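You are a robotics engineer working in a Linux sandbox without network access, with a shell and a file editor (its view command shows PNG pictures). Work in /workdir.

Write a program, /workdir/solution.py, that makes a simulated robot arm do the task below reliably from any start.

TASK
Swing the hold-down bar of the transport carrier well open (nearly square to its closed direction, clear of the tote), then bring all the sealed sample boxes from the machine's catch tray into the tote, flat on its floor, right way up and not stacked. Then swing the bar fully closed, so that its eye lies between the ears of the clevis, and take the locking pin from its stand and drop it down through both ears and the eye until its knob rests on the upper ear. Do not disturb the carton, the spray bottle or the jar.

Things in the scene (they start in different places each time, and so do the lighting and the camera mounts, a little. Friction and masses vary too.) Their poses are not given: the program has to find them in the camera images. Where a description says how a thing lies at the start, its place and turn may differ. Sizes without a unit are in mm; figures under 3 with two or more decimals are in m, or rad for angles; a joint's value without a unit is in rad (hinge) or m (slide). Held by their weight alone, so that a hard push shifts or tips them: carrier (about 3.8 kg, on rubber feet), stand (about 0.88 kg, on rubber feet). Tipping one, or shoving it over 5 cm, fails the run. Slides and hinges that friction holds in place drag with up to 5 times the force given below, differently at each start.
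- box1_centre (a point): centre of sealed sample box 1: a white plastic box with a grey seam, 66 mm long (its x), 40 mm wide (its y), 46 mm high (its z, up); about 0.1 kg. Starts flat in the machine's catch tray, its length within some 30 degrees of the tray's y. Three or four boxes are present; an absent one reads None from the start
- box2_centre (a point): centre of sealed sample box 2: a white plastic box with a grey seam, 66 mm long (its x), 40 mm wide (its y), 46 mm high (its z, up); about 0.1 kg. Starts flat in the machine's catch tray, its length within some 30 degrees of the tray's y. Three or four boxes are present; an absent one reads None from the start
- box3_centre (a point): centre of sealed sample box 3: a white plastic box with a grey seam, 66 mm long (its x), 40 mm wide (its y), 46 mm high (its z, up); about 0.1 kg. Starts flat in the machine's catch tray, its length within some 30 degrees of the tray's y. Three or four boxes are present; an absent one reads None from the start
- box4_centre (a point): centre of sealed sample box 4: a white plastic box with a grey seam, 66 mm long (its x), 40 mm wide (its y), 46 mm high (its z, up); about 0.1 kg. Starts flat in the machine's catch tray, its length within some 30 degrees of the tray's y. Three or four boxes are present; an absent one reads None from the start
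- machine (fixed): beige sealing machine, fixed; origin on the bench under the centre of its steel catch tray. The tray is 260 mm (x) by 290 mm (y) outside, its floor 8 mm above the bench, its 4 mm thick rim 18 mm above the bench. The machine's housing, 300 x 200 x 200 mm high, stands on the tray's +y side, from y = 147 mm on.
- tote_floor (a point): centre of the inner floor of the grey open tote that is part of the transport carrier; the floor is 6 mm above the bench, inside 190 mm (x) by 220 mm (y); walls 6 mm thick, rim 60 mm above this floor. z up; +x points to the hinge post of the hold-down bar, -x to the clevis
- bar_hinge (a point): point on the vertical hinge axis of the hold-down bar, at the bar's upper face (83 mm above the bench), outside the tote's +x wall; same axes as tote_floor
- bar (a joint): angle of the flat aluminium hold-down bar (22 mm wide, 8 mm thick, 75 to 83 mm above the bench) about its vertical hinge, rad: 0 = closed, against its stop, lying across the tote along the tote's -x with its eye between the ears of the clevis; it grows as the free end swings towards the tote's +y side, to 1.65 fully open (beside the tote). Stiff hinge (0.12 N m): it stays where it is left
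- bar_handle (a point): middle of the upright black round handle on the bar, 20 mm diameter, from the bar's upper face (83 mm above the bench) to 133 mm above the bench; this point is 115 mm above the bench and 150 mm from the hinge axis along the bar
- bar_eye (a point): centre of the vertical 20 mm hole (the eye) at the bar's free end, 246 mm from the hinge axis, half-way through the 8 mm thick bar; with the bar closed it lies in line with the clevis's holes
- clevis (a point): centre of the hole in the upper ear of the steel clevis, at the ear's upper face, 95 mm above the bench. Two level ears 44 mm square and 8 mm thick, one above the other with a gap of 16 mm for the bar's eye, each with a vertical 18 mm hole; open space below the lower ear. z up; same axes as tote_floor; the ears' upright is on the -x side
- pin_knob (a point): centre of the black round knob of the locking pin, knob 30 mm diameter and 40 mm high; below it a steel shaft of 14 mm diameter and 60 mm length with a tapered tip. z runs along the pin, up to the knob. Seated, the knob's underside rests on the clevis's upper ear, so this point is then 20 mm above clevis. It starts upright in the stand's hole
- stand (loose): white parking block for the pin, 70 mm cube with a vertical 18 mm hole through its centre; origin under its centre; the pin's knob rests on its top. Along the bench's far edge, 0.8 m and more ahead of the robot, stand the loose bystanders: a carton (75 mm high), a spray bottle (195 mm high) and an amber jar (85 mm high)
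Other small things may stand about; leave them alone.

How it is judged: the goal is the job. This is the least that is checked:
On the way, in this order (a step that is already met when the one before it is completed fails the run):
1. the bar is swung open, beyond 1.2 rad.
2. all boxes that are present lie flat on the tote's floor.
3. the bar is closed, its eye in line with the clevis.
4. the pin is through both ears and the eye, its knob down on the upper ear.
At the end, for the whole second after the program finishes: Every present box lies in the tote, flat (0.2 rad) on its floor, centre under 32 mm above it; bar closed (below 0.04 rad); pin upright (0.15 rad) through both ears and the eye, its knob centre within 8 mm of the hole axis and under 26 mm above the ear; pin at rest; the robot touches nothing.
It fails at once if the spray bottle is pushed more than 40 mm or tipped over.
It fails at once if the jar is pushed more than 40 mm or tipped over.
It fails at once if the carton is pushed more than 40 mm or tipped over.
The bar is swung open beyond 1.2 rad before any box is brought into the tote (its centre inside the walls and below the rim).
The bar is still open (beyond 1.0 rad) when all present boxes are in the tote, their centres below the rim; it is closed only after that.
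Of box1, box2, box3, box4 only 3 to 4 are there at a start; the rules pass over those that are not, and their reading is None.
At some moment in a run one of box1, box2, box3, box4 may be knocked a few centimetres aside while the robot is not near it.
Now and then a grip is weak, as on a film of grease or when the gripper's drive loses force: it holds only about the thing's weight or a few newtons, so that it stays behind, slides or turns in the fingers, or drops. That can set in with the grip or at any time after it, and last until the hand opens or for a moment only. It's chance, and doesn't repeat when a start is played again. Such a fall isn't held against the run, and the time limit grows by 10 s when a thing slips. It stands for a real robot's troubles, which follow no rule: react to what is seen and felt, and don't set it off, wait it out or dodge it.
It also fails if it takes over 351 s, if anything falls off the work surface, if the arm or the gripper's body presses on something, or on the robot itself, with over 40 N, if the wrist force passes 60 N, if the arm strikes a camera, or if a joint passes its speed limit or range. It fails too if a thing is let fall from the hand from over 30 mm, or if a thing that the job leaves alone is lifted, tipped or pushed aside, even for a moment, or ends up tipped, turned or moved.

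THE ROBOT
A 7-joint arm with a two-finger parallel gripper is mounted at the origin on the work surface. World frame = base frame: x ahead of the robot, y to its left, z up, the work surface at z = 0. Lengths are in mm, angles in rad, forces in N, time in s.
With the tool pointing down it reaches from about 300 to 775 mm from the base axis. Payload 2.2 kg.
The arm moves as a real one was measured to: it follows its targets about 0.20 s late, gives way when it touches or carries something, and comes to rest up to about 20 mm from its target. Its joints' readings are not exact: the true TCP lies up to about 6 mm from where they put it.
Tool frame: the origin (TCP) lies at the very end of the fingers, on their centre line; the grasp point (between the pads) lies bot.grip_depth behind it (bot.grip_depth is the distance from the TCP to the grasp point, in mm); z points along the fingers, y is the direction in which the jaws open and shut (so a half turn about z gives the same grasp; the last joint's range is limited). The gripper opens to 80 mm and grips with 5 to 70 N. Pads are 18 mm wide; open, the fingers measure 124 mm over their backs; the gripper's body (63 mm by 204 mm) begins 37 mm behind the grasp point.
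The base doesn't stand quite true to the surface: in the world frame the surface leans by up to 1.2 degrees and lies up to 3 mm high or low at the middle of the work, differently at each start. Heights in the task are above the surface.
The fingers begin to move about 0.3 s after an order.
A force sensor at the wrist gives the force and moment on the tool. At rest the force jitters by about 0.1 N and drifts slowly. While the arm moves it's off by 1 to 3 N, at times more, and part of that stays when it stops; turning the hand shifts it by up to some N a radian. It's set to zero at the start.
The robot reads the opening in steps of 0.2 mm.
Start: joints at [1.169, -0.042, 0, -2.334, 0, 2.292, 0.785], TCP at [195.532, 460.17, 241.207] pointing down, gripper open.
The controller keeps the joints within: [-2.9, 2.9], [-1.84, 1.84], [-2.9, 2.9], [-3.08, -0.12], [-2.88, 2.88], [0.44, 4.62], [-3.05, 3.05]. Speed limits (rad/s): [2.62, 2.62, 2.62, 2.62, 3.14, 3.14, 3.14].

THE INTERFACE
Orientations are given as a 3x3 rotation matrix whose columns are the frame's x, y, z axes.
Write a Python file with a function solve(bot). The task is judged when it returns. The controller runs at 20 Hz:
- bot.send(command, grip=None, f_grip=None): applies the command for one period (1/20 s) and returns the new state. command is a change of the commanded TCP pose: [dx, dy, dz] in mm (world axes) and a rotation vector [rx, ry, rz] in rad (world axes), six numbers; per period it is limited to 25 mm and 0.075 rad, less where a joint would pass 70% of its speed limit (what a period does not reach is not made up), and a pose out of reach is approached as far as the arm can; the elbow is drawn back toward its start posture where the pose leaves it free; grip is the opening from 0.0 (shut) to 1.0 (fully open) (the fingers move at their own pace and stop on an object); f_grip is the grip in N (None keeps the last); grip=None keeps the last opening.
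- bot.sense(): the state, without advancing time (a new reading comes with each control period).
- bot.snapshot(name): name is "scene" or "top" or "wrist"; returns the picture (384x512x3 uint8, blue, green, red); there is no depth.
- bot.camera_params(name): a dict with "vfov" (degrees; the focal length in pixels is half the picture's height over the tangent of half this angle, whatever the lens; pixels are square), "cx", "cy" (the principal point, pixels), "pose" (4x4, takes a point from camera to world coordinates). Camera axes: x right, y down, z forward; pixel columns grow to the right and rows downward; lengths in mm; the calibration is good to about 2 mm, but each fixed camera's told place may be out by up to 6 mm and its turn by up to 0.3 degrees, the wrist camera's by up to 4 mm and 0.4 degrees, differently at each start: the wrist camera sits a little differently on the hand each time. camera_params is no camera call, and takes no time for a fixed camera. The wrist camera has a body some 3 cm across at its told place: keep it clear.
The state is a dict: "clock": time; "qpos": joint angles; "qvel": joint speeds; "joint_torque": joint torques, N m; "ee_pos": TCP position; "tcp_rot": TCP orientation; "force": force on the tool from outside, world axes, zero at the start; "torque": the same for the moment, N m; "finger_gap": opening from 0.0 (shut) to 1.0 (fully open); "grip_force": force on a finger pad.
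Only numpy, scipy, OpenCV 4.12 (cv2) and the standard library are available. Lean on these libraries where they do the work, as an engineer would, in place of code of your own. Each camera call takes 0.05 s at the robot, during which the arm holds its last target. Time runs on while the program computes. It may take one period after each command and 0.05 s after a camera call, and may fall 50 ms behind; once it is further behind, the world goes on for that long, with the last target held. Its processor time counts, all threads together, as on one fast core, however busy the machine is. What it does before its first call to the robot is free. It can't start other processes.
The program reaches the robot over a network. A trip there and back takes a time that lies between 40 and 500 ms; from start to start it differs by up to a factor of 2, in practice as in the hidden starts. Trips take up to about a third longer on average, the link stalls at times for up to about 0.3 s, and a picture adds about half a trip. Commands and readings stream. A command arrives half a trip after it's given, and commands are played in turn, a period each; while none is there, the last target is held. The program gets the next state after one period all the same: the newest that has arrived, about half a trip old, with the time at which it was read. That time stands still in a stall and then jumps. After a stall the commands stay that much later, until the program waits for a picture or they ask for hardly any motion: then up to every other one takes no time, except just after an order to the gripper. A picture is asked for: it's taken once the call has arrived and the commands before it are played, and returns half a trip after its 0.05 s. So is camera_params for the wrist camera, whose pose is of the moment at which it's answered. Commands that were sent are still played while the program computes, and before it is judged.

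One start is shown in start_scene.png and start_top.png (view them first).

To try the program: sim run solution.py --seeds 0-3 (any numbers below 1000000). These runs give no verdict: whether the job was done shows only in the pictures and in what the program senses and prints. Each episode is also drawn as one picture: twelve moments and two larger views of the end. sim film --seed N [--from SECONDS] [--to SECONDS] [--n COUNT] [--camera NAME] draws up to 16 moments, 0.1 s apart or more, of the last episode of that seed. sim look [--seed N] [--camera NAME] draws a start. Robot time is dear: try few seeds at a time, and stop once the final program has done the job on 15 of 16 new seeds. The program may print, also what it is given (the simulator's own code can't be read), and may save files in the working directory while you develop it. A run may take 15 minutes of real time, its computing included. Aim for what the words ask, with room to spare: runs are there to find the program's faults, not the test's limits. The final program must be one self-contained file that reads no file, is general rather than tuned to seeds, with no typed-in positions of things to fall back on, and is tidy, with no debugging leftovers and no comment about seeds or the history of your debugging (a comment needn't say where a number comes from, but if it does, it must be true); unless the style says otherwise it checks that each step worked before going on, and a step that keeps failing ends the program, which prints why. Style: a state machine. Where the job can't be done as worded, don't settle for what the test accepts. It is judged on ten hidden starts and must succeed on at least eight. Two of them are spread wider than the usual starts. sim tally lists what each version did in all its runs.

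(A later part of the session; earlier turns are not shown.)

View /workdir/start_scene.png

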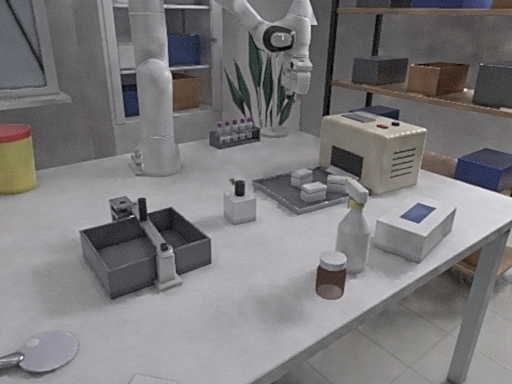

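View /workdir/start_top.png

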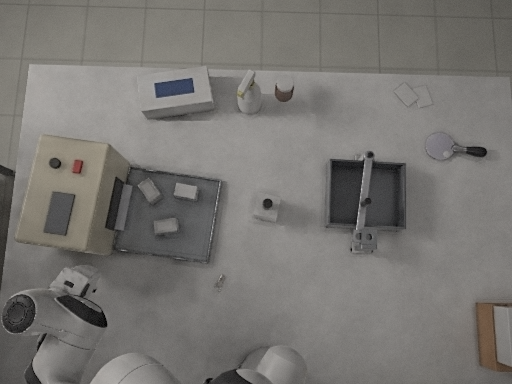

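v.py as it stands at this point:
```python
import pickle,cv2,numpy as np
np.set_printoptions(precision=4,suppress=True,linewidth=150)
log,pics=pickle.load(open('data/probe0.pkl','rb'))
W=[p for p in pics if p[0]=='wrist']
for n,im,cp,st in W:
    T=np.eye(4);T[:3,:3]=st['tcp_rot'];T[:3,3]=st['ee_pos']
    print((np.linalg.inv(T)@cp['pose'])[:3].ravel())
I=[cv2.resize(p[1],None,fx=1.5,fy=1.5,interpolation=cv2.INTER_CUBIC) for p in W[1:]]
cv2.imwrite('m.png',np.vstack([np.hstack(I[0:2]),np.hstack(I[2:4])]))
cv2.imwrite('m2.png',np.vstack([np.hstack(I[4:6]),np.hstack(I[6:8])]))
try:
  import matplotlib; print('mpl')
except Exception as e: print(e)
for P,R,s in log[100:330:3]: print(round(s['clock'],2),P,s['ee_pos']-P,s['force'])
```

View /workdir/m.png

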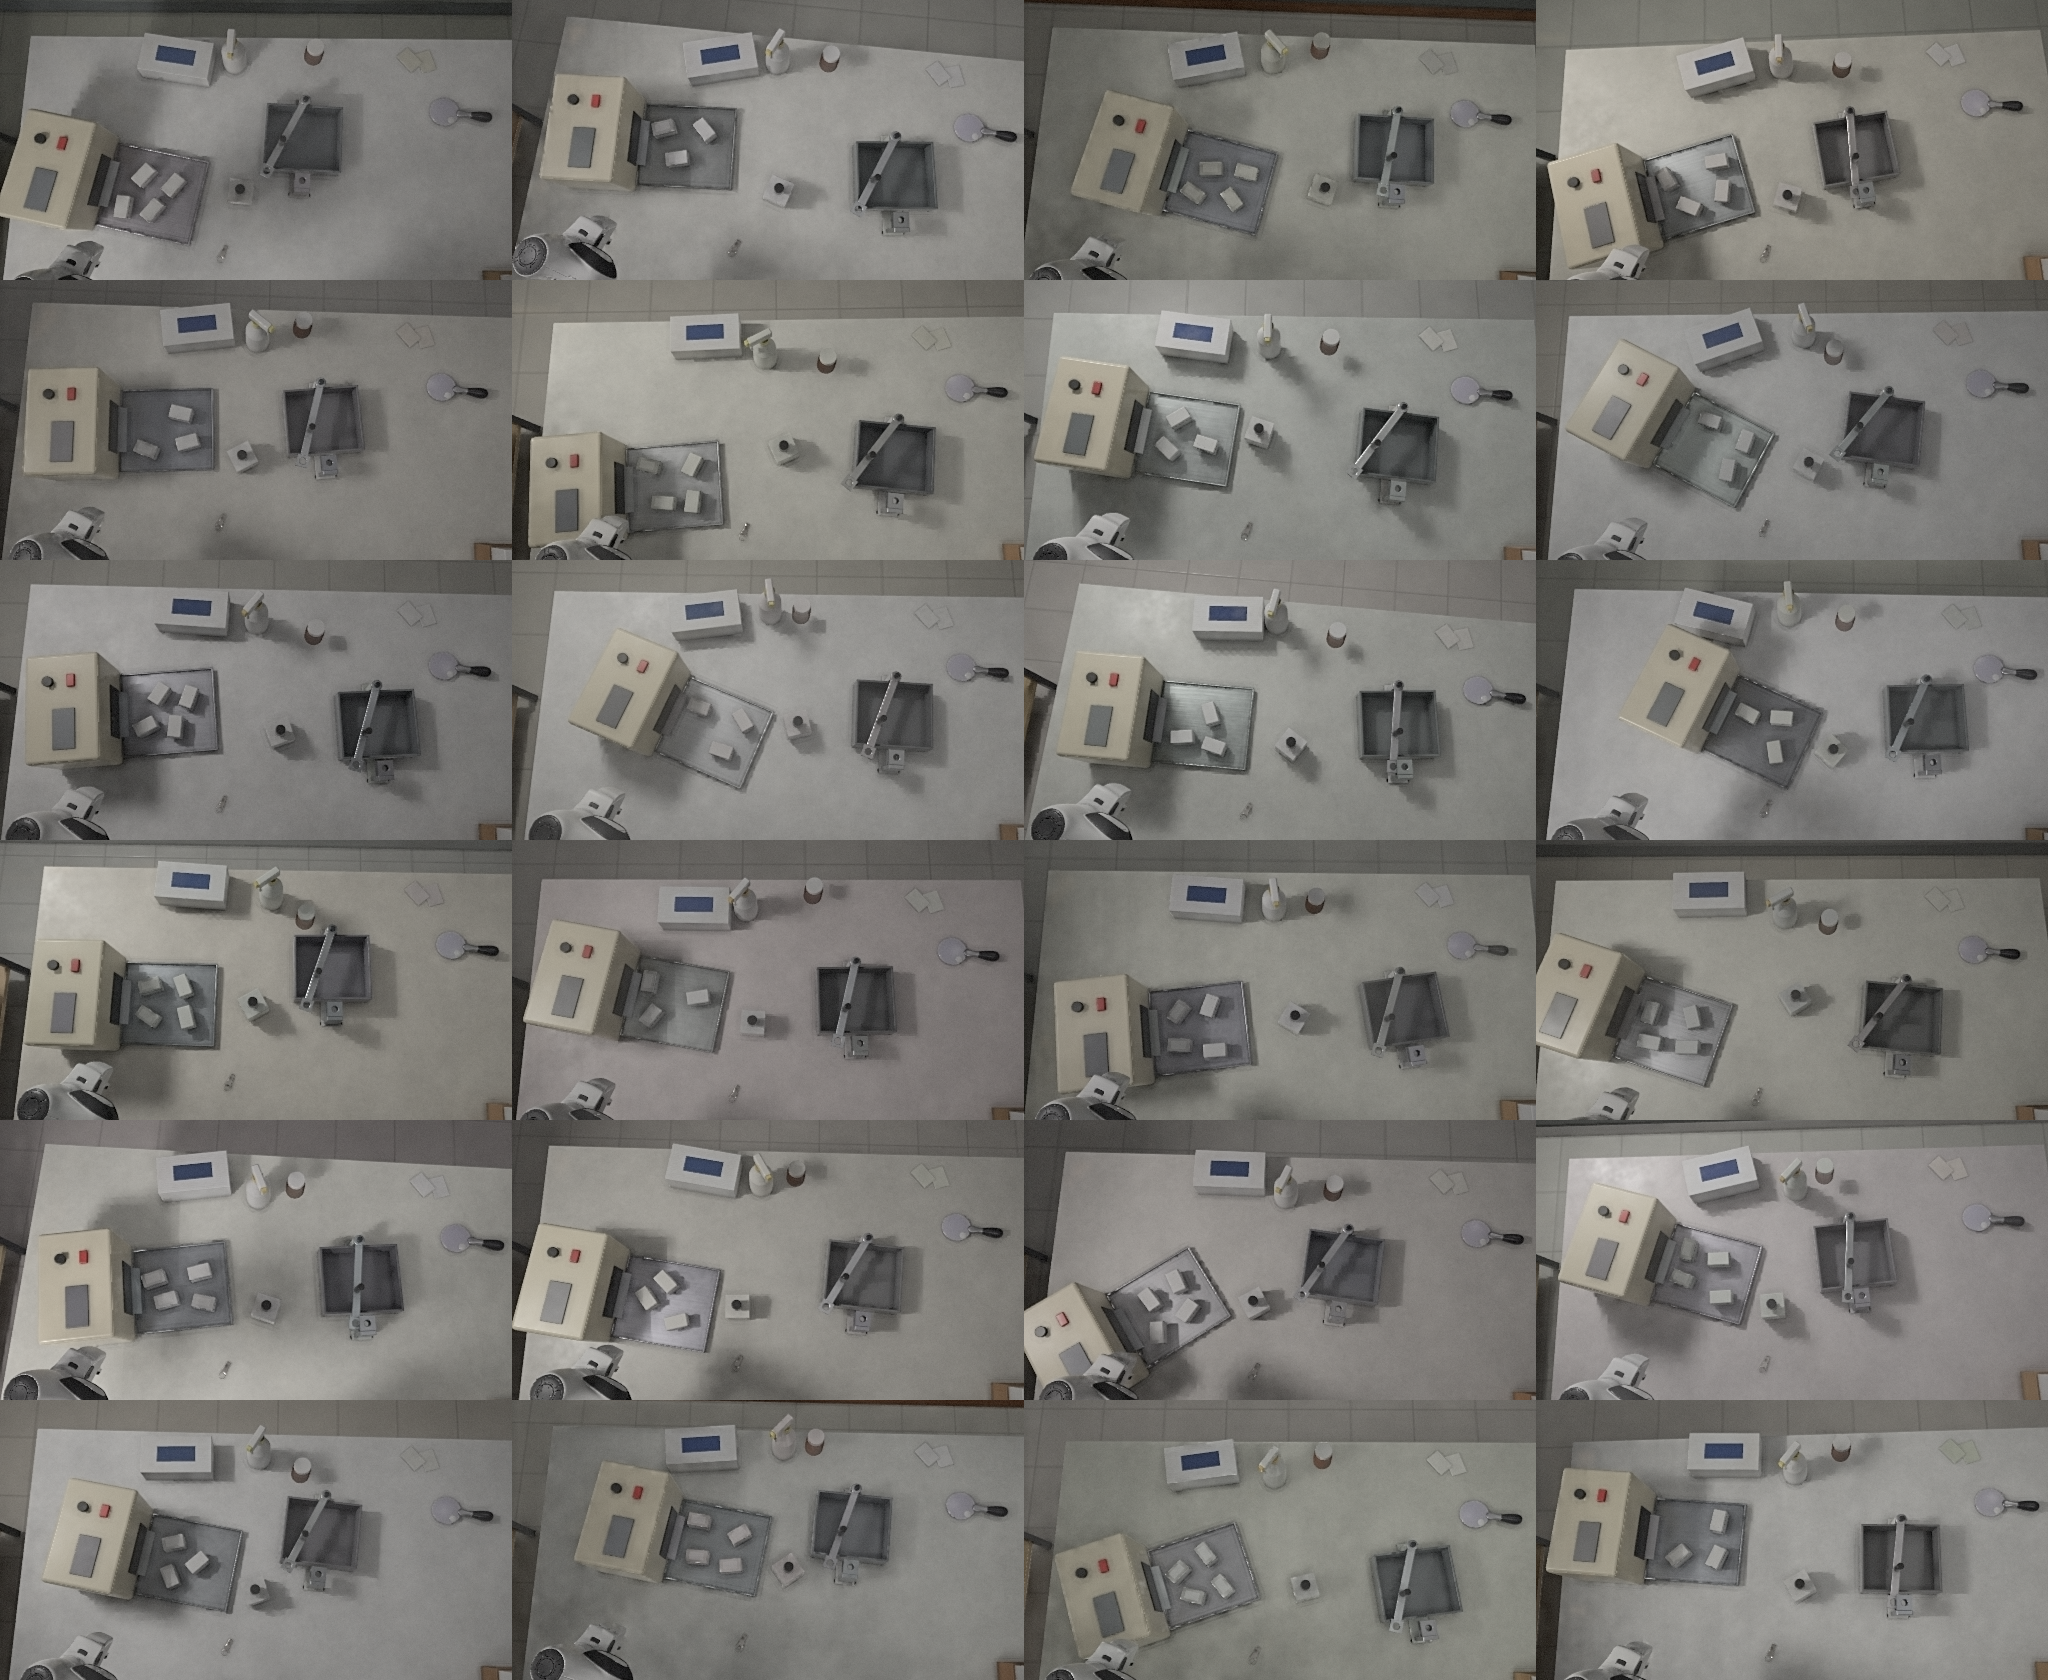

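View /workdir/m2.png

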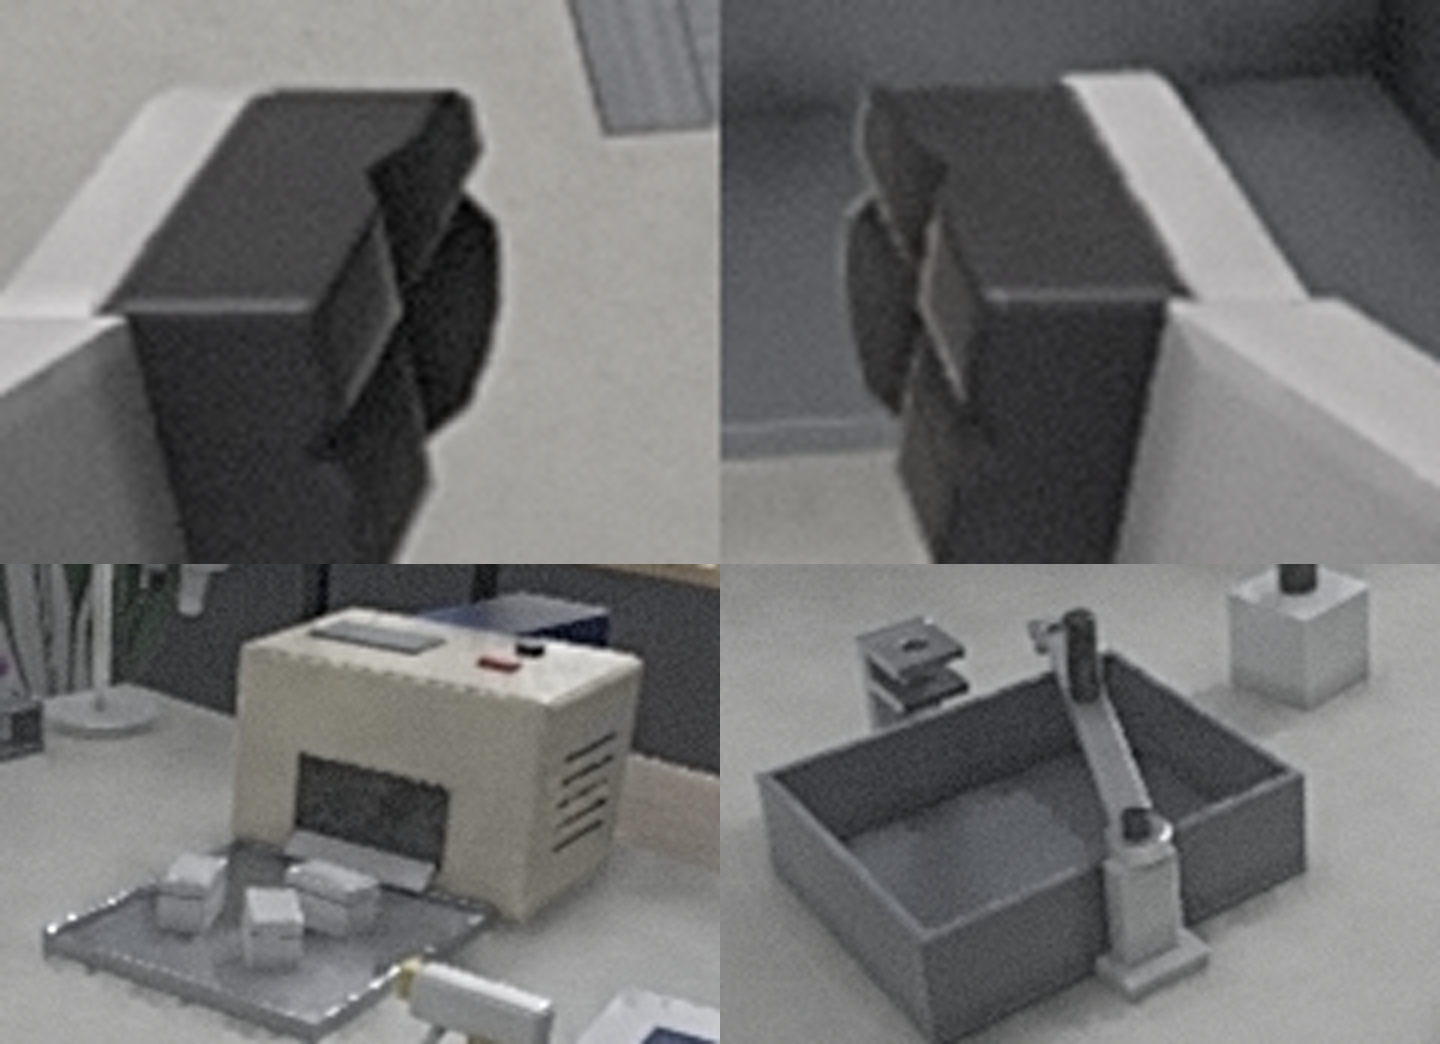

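```bash
cd /workdir; mkdir -p src; cat > src/a_vision.py <<'E'
import itertools
from dataclasses import dataclass

import cv2
import numpy as np
from scipy import ndimage
from scipy.spatial.transform import Rotation

cv2.setNumThreads(1)


# ---------------------------------------------------------------- poses

def pose(xyz=(0, 0, 0), yaw=0.0, tilt=(0, 0)):
    """4x4 pose: turned by yaw about z, then leaned by the rotation vector (tilt, 0)."""
    c, s = np.cos(yaw), np.sin(yaw)
    T = np.array([[c, -s, 0, xyz[0]], [s, c, 0, xyz[1]], [0, 0, 1, xyz[2]], [0, 0, 0, 1.0]])
    if tilt[0] or tilt[1]:
        T[:3, :3] = rotation([tilt[0], tilt[1], 0]) @ T[:3, :3]
    return T


def rigid(R, p):
    T = np.eye(4)
    T[:3, :3], T[:3, 3] = R, p
    return T


def rotation(rotvec):
    return cv2.Rodrigues(np.asarray(rotvec, float))[0]


def rotvec_of(R):
    return Rotation.from_matrix(R).as_rotvec()


def apply(T, points):
    return np.asarray(points, float) @ T[:3, :3].T + T[:3, 3]


def yaw_of(T):
    return np.arctan2(T[1, 0], T[0, 0])


def wrap(angle, period=2 * np.pi):
    return (angle + period / 2) % period - period / 2


inv = np.linalg.inv
norm = np.linalg.norm


# ---------------------------------------------------------------- edge models

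class Shape:
    """A thing as the camera sees it: points on its edges, and solids that hide edges."""

    def __init__(self, step):
        self.step = step
        self.points, self.tangents = np.zeros((0, 3)), np.zeros((0, 3))
        self.solids, self.posts = [], []

    def _add(self, points, tangents):
        self.points = np.vstack([self.points, points])
        self.tangents = np.vstack([self.tangents, np.broadcast_to(tangents, points.shape)])
        return self

    def line(self, a, b):
        a, b = np.array(a, float), np.array(b, float)
        n = max(1, round(norm(b - a) / self.step))
        return self._add(a + np.outer((np.arange(n) + 0.5) / n, b - a), (b - a) / norm(b - a))

    def rect(self, x0, x1, y0, y1, z):
        corners = [(x0, y0, z), (x1, y0, z), (x1, y1, z), (x0, y1, z)]
        for k in range(4):
            self.line(corners[k - 1], corners[k])
        return self

    def uprights(self, x0, x1, y0, y1, z0, z1):
        for x, y in itertools.product((x0, x1), (y0, y1)):
            self.line((x, y, z0), (x, y, z1))
        return self

    def circle(self, x, y, z, radius, n=20):
        a = np.arange(n) * 2 * np.pi / n
        c, s = np.cos(a), np.sin(a)
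        return self._add(np.c_[x + radius * c, y + radius * s, z + 0 * a], np.c_[-s, c, 0 * a])

    def solid(self, x0, x1, y0, y1, z0, z1):
        self.solids.append((np.array([x0, y0, z0]) + 0.4, np.array([x1, y1, z1]) - 0.4))
        return self

    def post(self, x, y, z0, z1, radius):
        """The two outlines of an upright cylinder, which depend on the viewpoint."""
        self.posts.append((np.array([x, y]), z0, z1, radius))
        return self

    def edges(self, eye):
        points, tangents = [self.points], [self.tangents]
        for centre, z0, z1, radius in self.posts:
            d = eye[:2] - centre
            if norm(d) > 1.5 * radius:
                z = np.arange(z0 + 1, z1, self.step / 2)
                for side in (-1, 1):
                    a = np.arctan2(d[1], d[0]) + side * np.arccos(radius / norm(d))
                    xy = centre + radius * np.array([np.cos(a), np.sin(a)])
                    points.append(np.c_[np.tile(xy, (len(z), 1)), z])
                    tangents.append(np.tile([0, 0, 1.0], (len(z), 1)))
        return np.vstack(points), np.vstack(tangents)

    def hides(self, eye, points):
        hidden = np.zeros(len(points), bool)
        ray = points - eye + 1e-9
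        for low, high in self.solids:
            a, b = (low - eye) / ray, (high - eye) / ray
            enter, leave = np.minimum(a, b).max(1), np.maximum(a, b).min(1)
            hidden |= (enter < leave) & (enter < 1) & (leave > 0)
        return hidden


class View:
    """One picture with its camera model. `hand` is the TCP pose for a wrist picture."""

    def __init__(self, image, params, camera, hand=None):
        self.image, self.camera, self.hand = image, camera, hand
        self.focal = image.shape[0] / 2 / np.tan(np.radians(params["vfov"]) / 2)
        self.centre = np.array([params["cx"], params["cy"]])
        self.size = np.array(image.shape[1::-1])
        self.grey = np.log(cv2.GaussianBlur(image.astype(np.float32).mean(2), (0, 0), 0.8) + 20)
        self.gx = cv2.Scharr(self.grey, cv2.CV_32F, 1, 0) / 32
        self.gy = cv2.Scharr(self.grey, cv2.CV_32F, 0, 1) / 32
        self._fields = {}

    def pixels(self, points):
        """Pixels of points given in camera coordinates."""
        xy = points[..., :2] / np.maximum(points[..., 2:], 1.0)
        return self.centre + self.focal * xy * (1 + K1 * (xy ** 2).sum(-1, keepdims=True))

    def project(self, points):
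        return self.pixels(apply(inv(self.camera), points))

    def inside(self, uv):
        return ((uv > 3) & (uv < self.size - 4)).all(-1)

    def field(self, blur):
        """Edge direction as a doubled-angle vector; its length saturates with contrast."""
        if blur not in self._fields:
            gx, gy = self.gx, self.gy
            field = np.dstack([gx * gx - gy * gy, 2 * gx * gy])
            field /= (gx * gx + gy * gy + FAINT_EDGE ** 2)[..., None]
            field = cv2.GaussianBlur(field, (0, 0), blur)
            field[[0, -1]] = field[:, [0, -1]] = 0
            self._fields[blur] = field
        return self._fields[blur]


K1 = 0.0
FAINT_EDGE = 0.012      # change of log brightness per pixel


def sample(channel, uv):
    return ndimage.map_coordinates(channel, [uv[..., 1], uv[..., 0]], order=1, mode="nearest")


def seen_edges(view, shape, T, others=(), clip=True):
    """Unhidden edge points of a shape posed T in camera coordinates, and their image normals."""
    eye = inv(T)[:3, 3]
    points, tangents = shape.edges(eye)
    keep = ~shape.hides(eye, points)
    at = apply(T, points)
    for other, U in others:
        if other is not shape or U is not T:
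            back = inv(U)
            keep &= ~other.hides(back[:3, 3], apply(back, at))
    uv = view.pixels(at)
    along = view.pixels(at + tangents @ T[:3, :3].T) - uv
    length = norm(along, axis=1)
    keep &= length * at[:, 2] / view.focal > 0.2
    if clip:
        keep &= view.inside(uv)
    return points[keep], (along[:, ::-1] * [-1, 1])[keep] / length[keep, None]


def doubled(normals):
    return np.c_[normals[:, 0] ** 2 - normals[:, 1] ** 2, 2 * normals[:, 0] * normals[:, 1]]


def match(view, shape, T, others=()):
    """How well a shape at world pose T lies on the picture's edges (0 = chance, 1 = perfect)."""
    to_camera = inv(view.camera)
    points, normals = seen_edges(view, shape, to_camera @ T, [(s, to_camera @ U) for s, U in others])
    if len(points) < 10:
        return 0.0
    uv, field = view.project(apply(T, points)), view.field(0.6)
    found = np.c_[sample(field[..., 0], uv), sample(field[..., 1], uv)]
    return float((found * doubled(normals)).sum(1).mean())


def search(view, shape, frame, xs, ys, yaws, blur, count=1, apart=20.0, tile=90.0):
    """The best (score, world pose) pairs of a shape on a grid of poses within a frame."""
    field = view.field(blur).reshape(-1, 2)
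    to_camera = inv(view.camera) @ frame
    score, best_yaw = np.full((len(xs), len(ys)), -1.0), np.zeros((len(xs), len(ys)))
    tiles = [np.array_split(np.arange(len(v)), int(np.ptp(v) / tile) + 1) for v in (xs, ys)]
    for i, j in itertools.product(*tiles):
        middle = np.array([xs[i].mean(), ys[j].mean(), 0])
        grid = np.stack(np.meshgrid(xs[i], ys[j], [0], indexing="ij"), -1).reshape(-1, 3)
        shifts = ((grid - middle) @ to_camera[:3, :3].T).astype(np.float32)
        cell = np.ix_(i, j)
        for yaw in yaws:
            T = to_camera @ pose(middle, yaw)
            points, normals = seen_edges(view, shape, T, clip=False)
            at = apply(T, points).astype(np.float32)
            scale = np.float32(view.focal) / (shifts[:, 2:] + at[:, 2])
            u, v = (np.clip(((shifts[:, k, None] + at[:, k]) * scale
                             + np.float32(view.centre[k] + 0.5)).astype(np.int32), 0, view.size[k] - 1)
                    for k in (0, 1))
            found = field.take(v * view.size[0] + u, axis=0).reshape(len(grid), -1)
            value = (found @ doubled(normals).ravel().astype(np.float32)).reshape(len(i), len(j))
            value /= max(len(points), 1)
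            best_yaw[cell] = np.where(value > score[cell], yaw, best_yaw[cell])
            score[cell] = np.maximum(value, score[cell])
    peaks = []
    for _ in range(count):
        i, j = np.unravel_index(score.argmax(), score.shape)
        if score[i, j] < 0 and peaks:
            break
        peaks.append((score[i, j], frame @ pose((xs[i], ys[j], 0), best_yaw[i, j])))
        score[np.hypot(xs[:, None] - xs[i], ys - ys[j]) < apart] = -1
    return peaks


def span(half, step):
    n = int(round(half / step))
    return np.arange(-n, n + 1) * float(step)


def fit(layout, start, sigma, radii=(5, 3, 2, 2)):
    """Fit parameters so that model edges lie on picture edges.

    layout(x) lists (view, shape, pose in camera coordinates); sigma is the prior spread of
    each parameter about start. Returns the parameters and the share of points on an edge.
    """
    start, sigma = np.array(start, float), np.array(sigma, float)
    x, share = start.copy(), 0.0
    for radius in radii:
        parts, tracks = layout(x), []
        offsets = span(radius + 1, 0.5)
        for view, shape, T in parts:
            points, normals = seen_edges(view, shape, T, [(s, U) for v, s, U in parts if v is view])
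            uv = view.pixels(apply(T, points))
            probe = uv[:, None] + offsets[:, None] * normals[:, None]
            slope = np.abs(sample(view.gx, probe) * normals[:, :1] + sample(view.gy, probe) * normals[:, 1:])
            left, mid, right = slope[:, :-2], slope[:, 1:-1], slope[:, 2:]
            merit = np.where((mid >= left) & (mid > right), np.sqrt(mid), 0)
            k = (merit * np.exp(-0.5 * (offsets[1:-1] / radius) ** 2)).argmax(1)
            left, mid, right, merit = (a[np.arange(len(k)), k] for a in (left, mid, right, merit))
            shift = offsets[k + 1] + 0.25 * np.clip((right - left) / (2 * mid - left - right + 1e-9), -1, 1)
            weight = (merit > 0) * mid ** 2 / (mid ** 2 + FAINT_EDGE ** 2)
            tracks.append((points, normals, uv + shift[:, None] * normals, weight))

        def residuals(params):
            return np.concatenate([((view.pixels(apply(T, points)) - target) * normals).sum(1)
                                   for (view, _, T), (points, normals, target, _) in zip(layout(params), tracks)])

        weight, r0 = np.concatenate([t[3] for t in tracks]), residuals(x)
        if len(r0) < 10:
            return x, 0.0
        J = np.column_stack([(residuals(x + d) - r0) * 100 for d in np.diag(sigma / 100)])
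        step = np.zeros(len(x))
        for scale in np.geomspace(radius / 2, max(0.5, radius / 5), 5):
            w = weight / (1 + ((r0 + J @ step) / scale) ** 2)
            step = -np.linalg.solve(J.T @ (w[:, None] * J) + np.eye(len(x)),
                                    J.T @ (w * r0) + (x - start) / sigma)
        x = x + step * sigma
        share = float(np.mean((np.abs(r0 + J @ step) < 1.0) & (weight > 0.25)))
    return x, share
E
cat > dv.py <<'E'
import cv2,numpy as np
np.set_printoptions(precision=3,suppress=True,linewidth=170)
def draw(G,view,parts,k=2,cam=False,im=None):
    if im is None: im=cv2.resize(view.image,None,fx=k,fy=k,interpolation=cv2.INTER_CUBIC)
    ps=[(s,T if cam else np.linalg.inv(view.camera)@T) for s,T in parts]
    for s,T in ps:
        p,n=G['seen_edges'](view,s,T,ps)
        for u in view.pixels(G['apply'](T,p)): cv2.circle(im,tuple(np.round(((u+.5)*k-.5)*8).astype(int)),8,(0,0,255),-1,cv2.LINE_AA,3)
    return im
def grid(ims,n):
    ims=list(ims)
    while len(ims)%n: ims.append(ims[0]*0)
    return np.vstack([np.hstack(ims[i:i+n]) for i in range(0,len(ims),n)])
E
cat > t1.py <<'E'
exec(open('src/a_vision.py').read())
from dv import *
import pickle,time
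log,pics=pickle.load(open('data/probe0.pkl','rb'))
V=[View(im,cp,cp['pose'],rigid(st['tcp_rot'],st['ee_pos'])) for n,im,cp,st in pics]
top=V[0]; W=[v for v,p in zip(V,pics) if p[0]=='wrist']
rim=Shape(14).rect(-101,101,-116,116,66).rect(-95,95,-110,110,66)
t=time.time();r=search(top,rim,pose((550,0,0)),span(280,6),span(550,6),span(.7,.05),1.2,3,tile=600);print(time.time()-t,[(s,T[:3,3],yaw_of(T)) for s,T in r])
T0=r[0][1]
def models(g):
    hx,cx,eye,up=g
    fr=Shape(6).rect(-101,101,-116,116,66).rect(-95,95,-110,110,66).uprights(-101,101,-116,116,0,66)
    for b in [(-101,-95,-116,116),(95,101,-116,116),(-101,101,-116,-110),(-101,101,110,116)]: fr.solid(*b,0,66)
    fr.step=3
    fr.line((cx+22,-22,95),(cx+22,22,95)).line((cx-22-up,-22,95),(cx-22-up,22,95))
    for y in(-22,22): fr.line((cx-22-up,y,95),(cx+22,y,95))
    fr.circle(cx,0,95,9).solid(cx-22-up,cx+22,-22,22,87,95)
    bar=Shape(6).line((-226,11,83),(-20,11,83)).line((-226,-11,83),(-20,-11,83)).solid(-230,0,-11,11,75,83)
    bar.step=3
    bar.rect(-246-eye,-246+eye,-eye,eye,83).circle(-246,0,83,10).circle(-150,0,133,10).post(-150,0,95,133,10).solid(-157,-143,-7,7,83,133)
    return fr,bar
g=[123,-123,17,10]
fr,bar=models(g)
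a=search(top,bar,T0@pose((123,0,0)),span(6,3),span(6,3),-np.arange(0,1.7,.02),1.0)[0][1]; th=-wrap(yaw_of(a)-yaw_of(T0));print(th)
ims=[draw(globals(),top,[(fr,T0),(bar,a)])]
views=W[4:8]
mount=inv(W[0].hand)@W[0].camera
r=search(views[0],fr,T0,span(20,2),span(20,2),span(.08,.02),1.5)[0];T1=r[1];print(r[0],T1[:3,3],yaw_of(T1))
def lay(x):
    global K1
    K1=x[17]
    T=pose(x[:3],x[3],x[4:6]); M=mount@rigid(rotation(x[10:13]),x[7:10]); fr,bar=F
    out=[]
    for i,v in enumerate(views):
        C=inv(v.hand@M)
        out+=[(v,fr,C@T),(v,bar,C@T@pose((x[13],0,0),-x[6]))]
    return out
F=(fr,bar)
x=np.r_[T1[:3,3],yaw_of(T1),0,0,th,np.zeros(6),123,0,0,0,0]
sig=[10,10,10,.1,.02,.02,.1,3,3,3,.005,.005,.005,5,1,1,1,.1]
x,sh=fit(lay,x,sig,(12,10,8,6,4,3,2,2));print(x,sh)
L=lay(x)
for v in views: ims.append(draw(globals(),v,[(s,T) for vv,s,T in L if vv is v],cam=True))
cv2.imwrite('m.png',grid(ims[1:],2))
E
python3 t1.py
```

View /workdir/m.png

```text
0.8865711688995361 [(np.float64(0.6488173604011536), array([ 562., -270.,    0.]), np.float64(0.05)), (np.float64(0.49069294333457947), array([ 562., -246.,    0.]), np.float64(0.05)), (np.float64(0.4405694007873535), array([ 568., -354.,    0.]), np.float64(0.0))]
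0.33999999999999986
0.2975076735019684 [ 558.305 -276.192    0.   ] 0.09
[ 562.679 -276.028    8.318    0.068   -0.003   -0.001    0.372    0.601   -1.782   -4.639    0.001   -0.008    0.014  112.163    0.       0.       0.      -0.008] 0.6637525218560861
```

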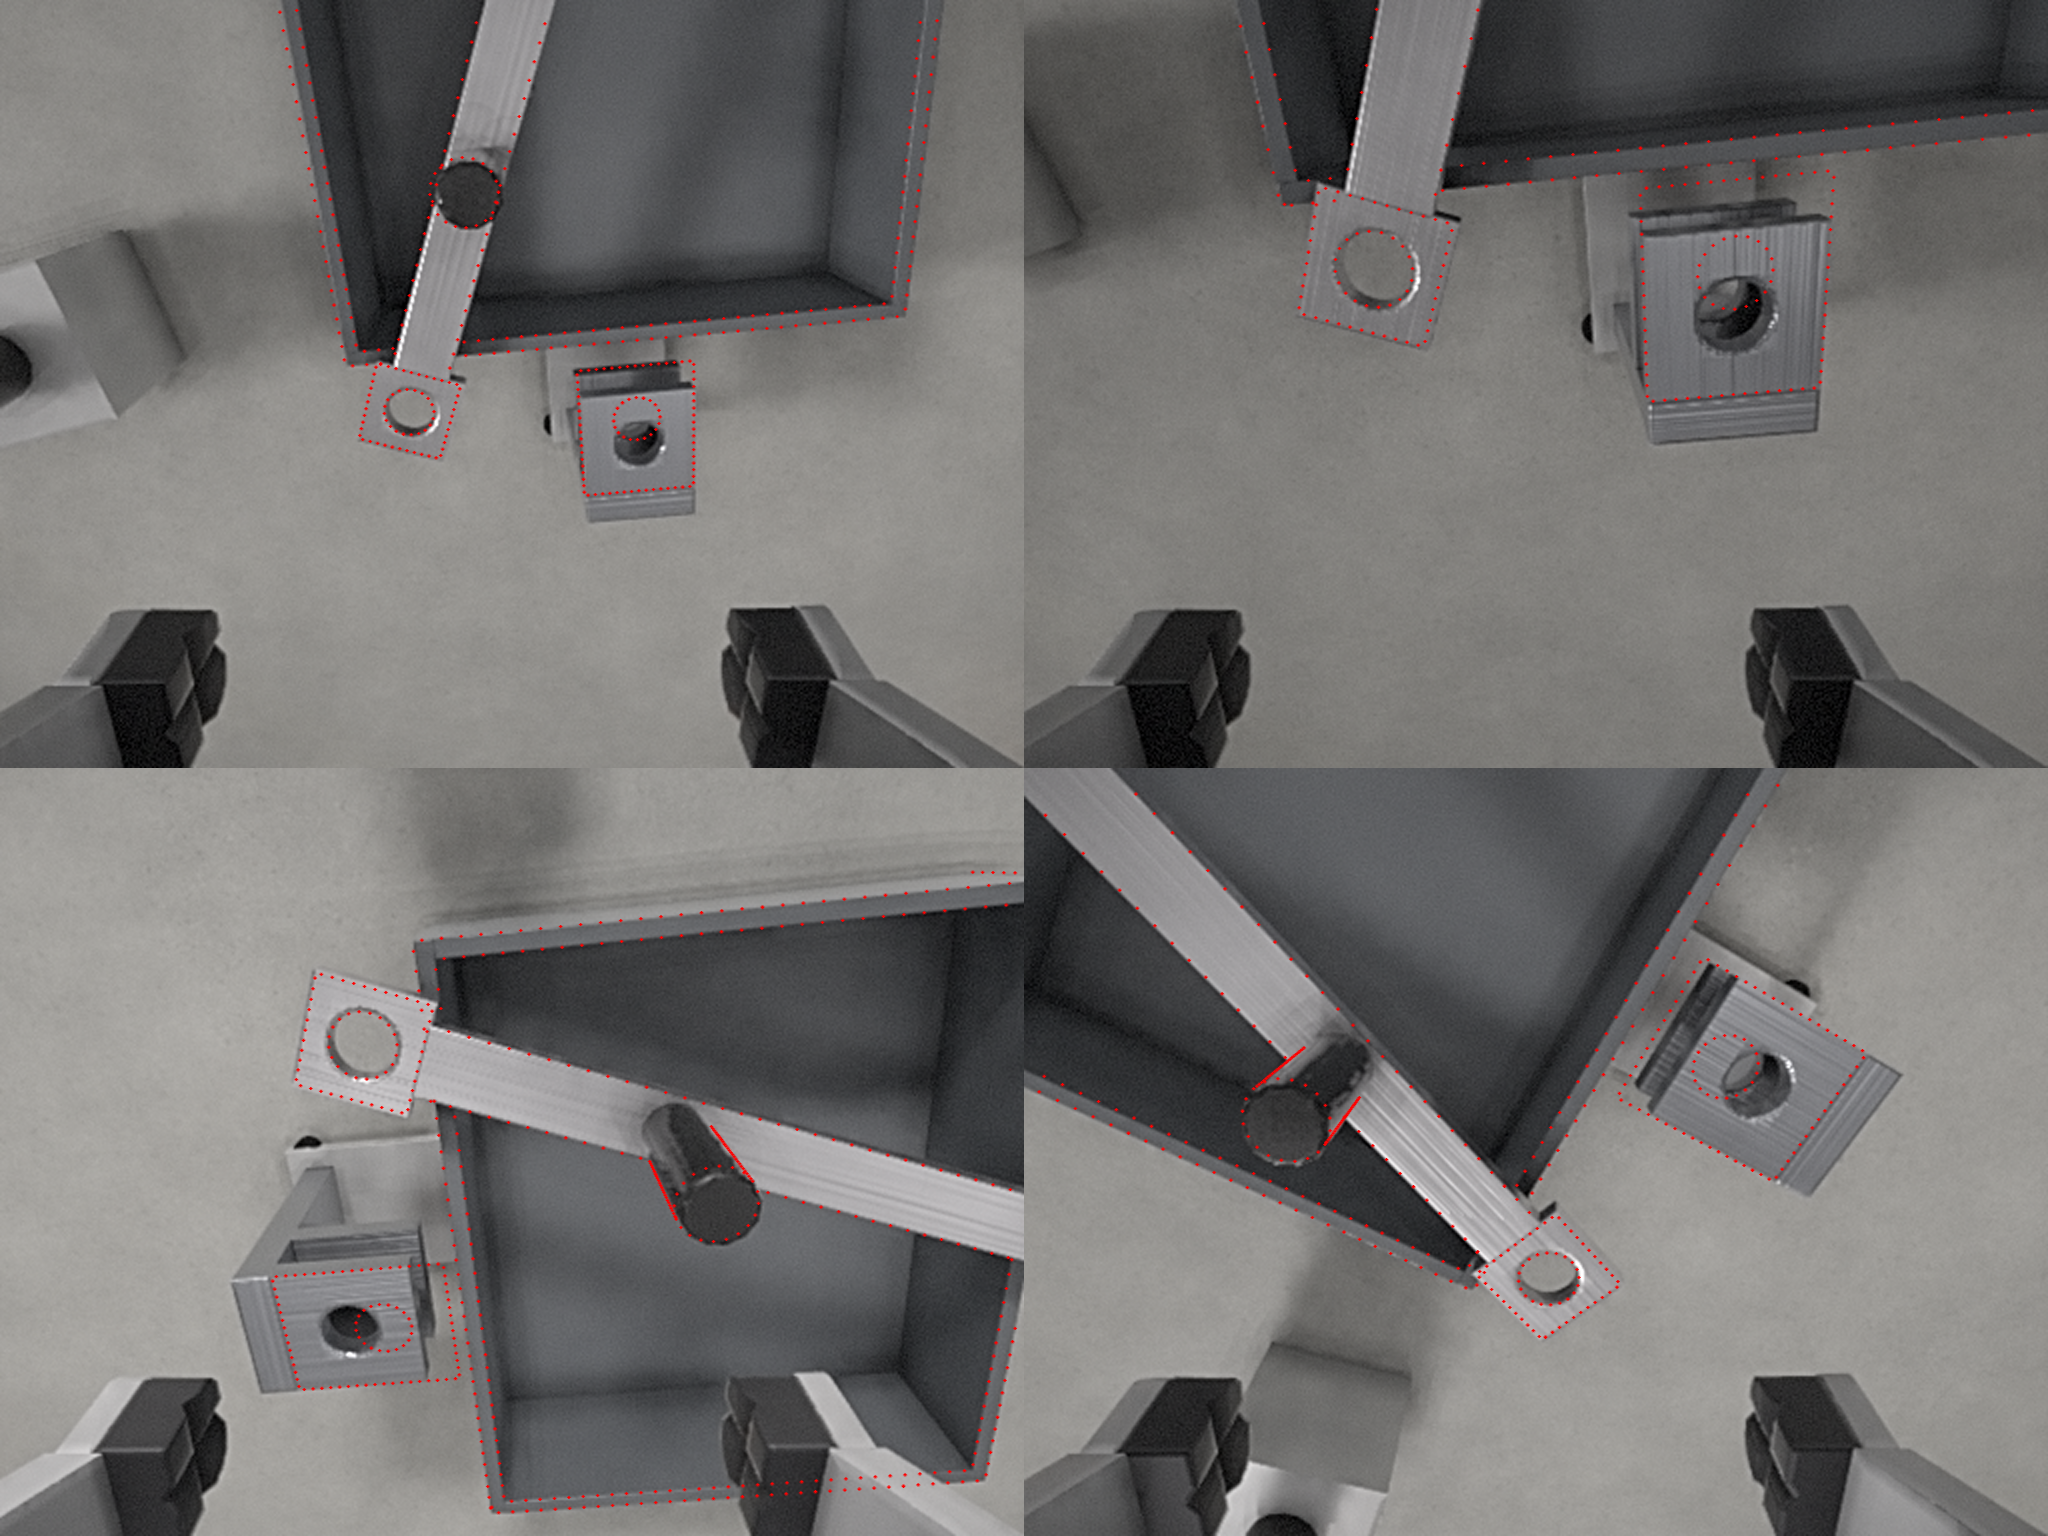

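```bash
cd /workdir; cat >> t1.py <<'E'
fr,bar=models([113,-133,17,10])
fr0=Shape(6).rect(-101,101,-116,116,66).rect(-95,95,-110,110,66)
fr0.solids=fr.solids[:4]
cl=Shape(2).line((22,-22,95),(22,22,95)).line((-32,-22,95),(-32,22,95)).line((-32,22,95),(22,22,95)).line((-32,-22,95),(22,-22,95)).circle(0,0,95,9).solid(-32,22,-22,22,87,95)
f0=views[0].focal
def lay(x):
    global K1
    K1=x[17]
    T=pose(x[:3],x[3],x[4:6]); M=mount@rigid(rotation(x[10:13]),x[7:10])
    out=[]
    for i,v in enumerate(views):
        v.focal=f0*(1+x[15])
        e=x[18+6*i:24+6*i]
        C=inv(v.hand@rigid(rotation(e[3:]),e[:3])@M)
        out+=[(v,fr0,C@T),(v,cl,C@T@pose((x[13]-246+x[14],0,0))),(v,bar,C@T@pose((x[13],0,0),-x[6]))]
    return out
for pv in(1,.01):
  x=np.r_[x[:7],np.zeros(6),113,0,0,0,0,np.zeros(24)];x[2]=4
  sig=np.r_[10,10,10,.1,.02,.02,.1,3,3,3,.005,.005,.005,5,1,.01,1,.1,np.tile([1,1,1,.003,.003,.003],4)*pv]
  x,sh=fit(lay,x,sig,(12,10,8,6,6,4,4,3,3,2,2,2));print(x[:18],sh);print(x[18:].reshape(4,6))
  L=lay(x)
  if pv==1: cv2.imwrite('m.png',grid([draw(globals(),v,[(s,T) for vv,s,T in L if vv is v],cam=True) for v in views],2))
E
python3 t1.py
```

View /workdir/m.png

```text
0.893134355545044 [(np.float64(0.6488173604011536), array([ 562., -270.,    0.]), np.float64(0.05)), (np.float64(0.49069294333457947), array([ 562., -246.,    0.]), np.float64(0.05)), (np.float64(0.4405694007873535), array([ 568., -354.,    0.]), np.float64(0.0))]
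0.33999999999999986
0.2975076735019684 [ 558.305 -276.192    0.   ] 0.09
[ 562.679 -276.028    8.318    0.068   -0.003   -0.001    0.372    0.601   -1.782   -4.639    0.001   -0.008    0.014  112.163    0.       0.       0.      -0.008] 0.6637525218560861
[ 563.035 -275.158    5.222    0.078   -0.004    0.       0.372   -1.921   -3.07    -1.288   -0.       0.003    0.004  111.992   -0.202   -0.004    0.       0.006] 0.779228855721393
[[ 0.152 -0.927 -0.362  0.001  0.    -0.001]
 [ 0.223  1.038  0.024  0.     0.     0.001]
 [ 0.053 -0.333  0.122 -0.001 -0.    -0.001]
 [-0.06   0.009  0.205 -0.002 -0.001  0.001]]
[ 562.566 -275.985    9.464    0.068   -0.003    0.       0.372    0.707   -1.539   -5.632   -0.      -0.008    0.013  112.144   -0.313   -0.       0.      -0.008] 0.7213930348258707
[[ 0.001 -0.003  0.     0.     0.    -0.   ]
 [ 0.001  0.001  0.    -0.     0.     0.   ]
 [-0.001  0.    -0.001 -0.    -0.    -0.   ]
 [-0.     0.002  0.    -0.    -0.     0.   ]]
```

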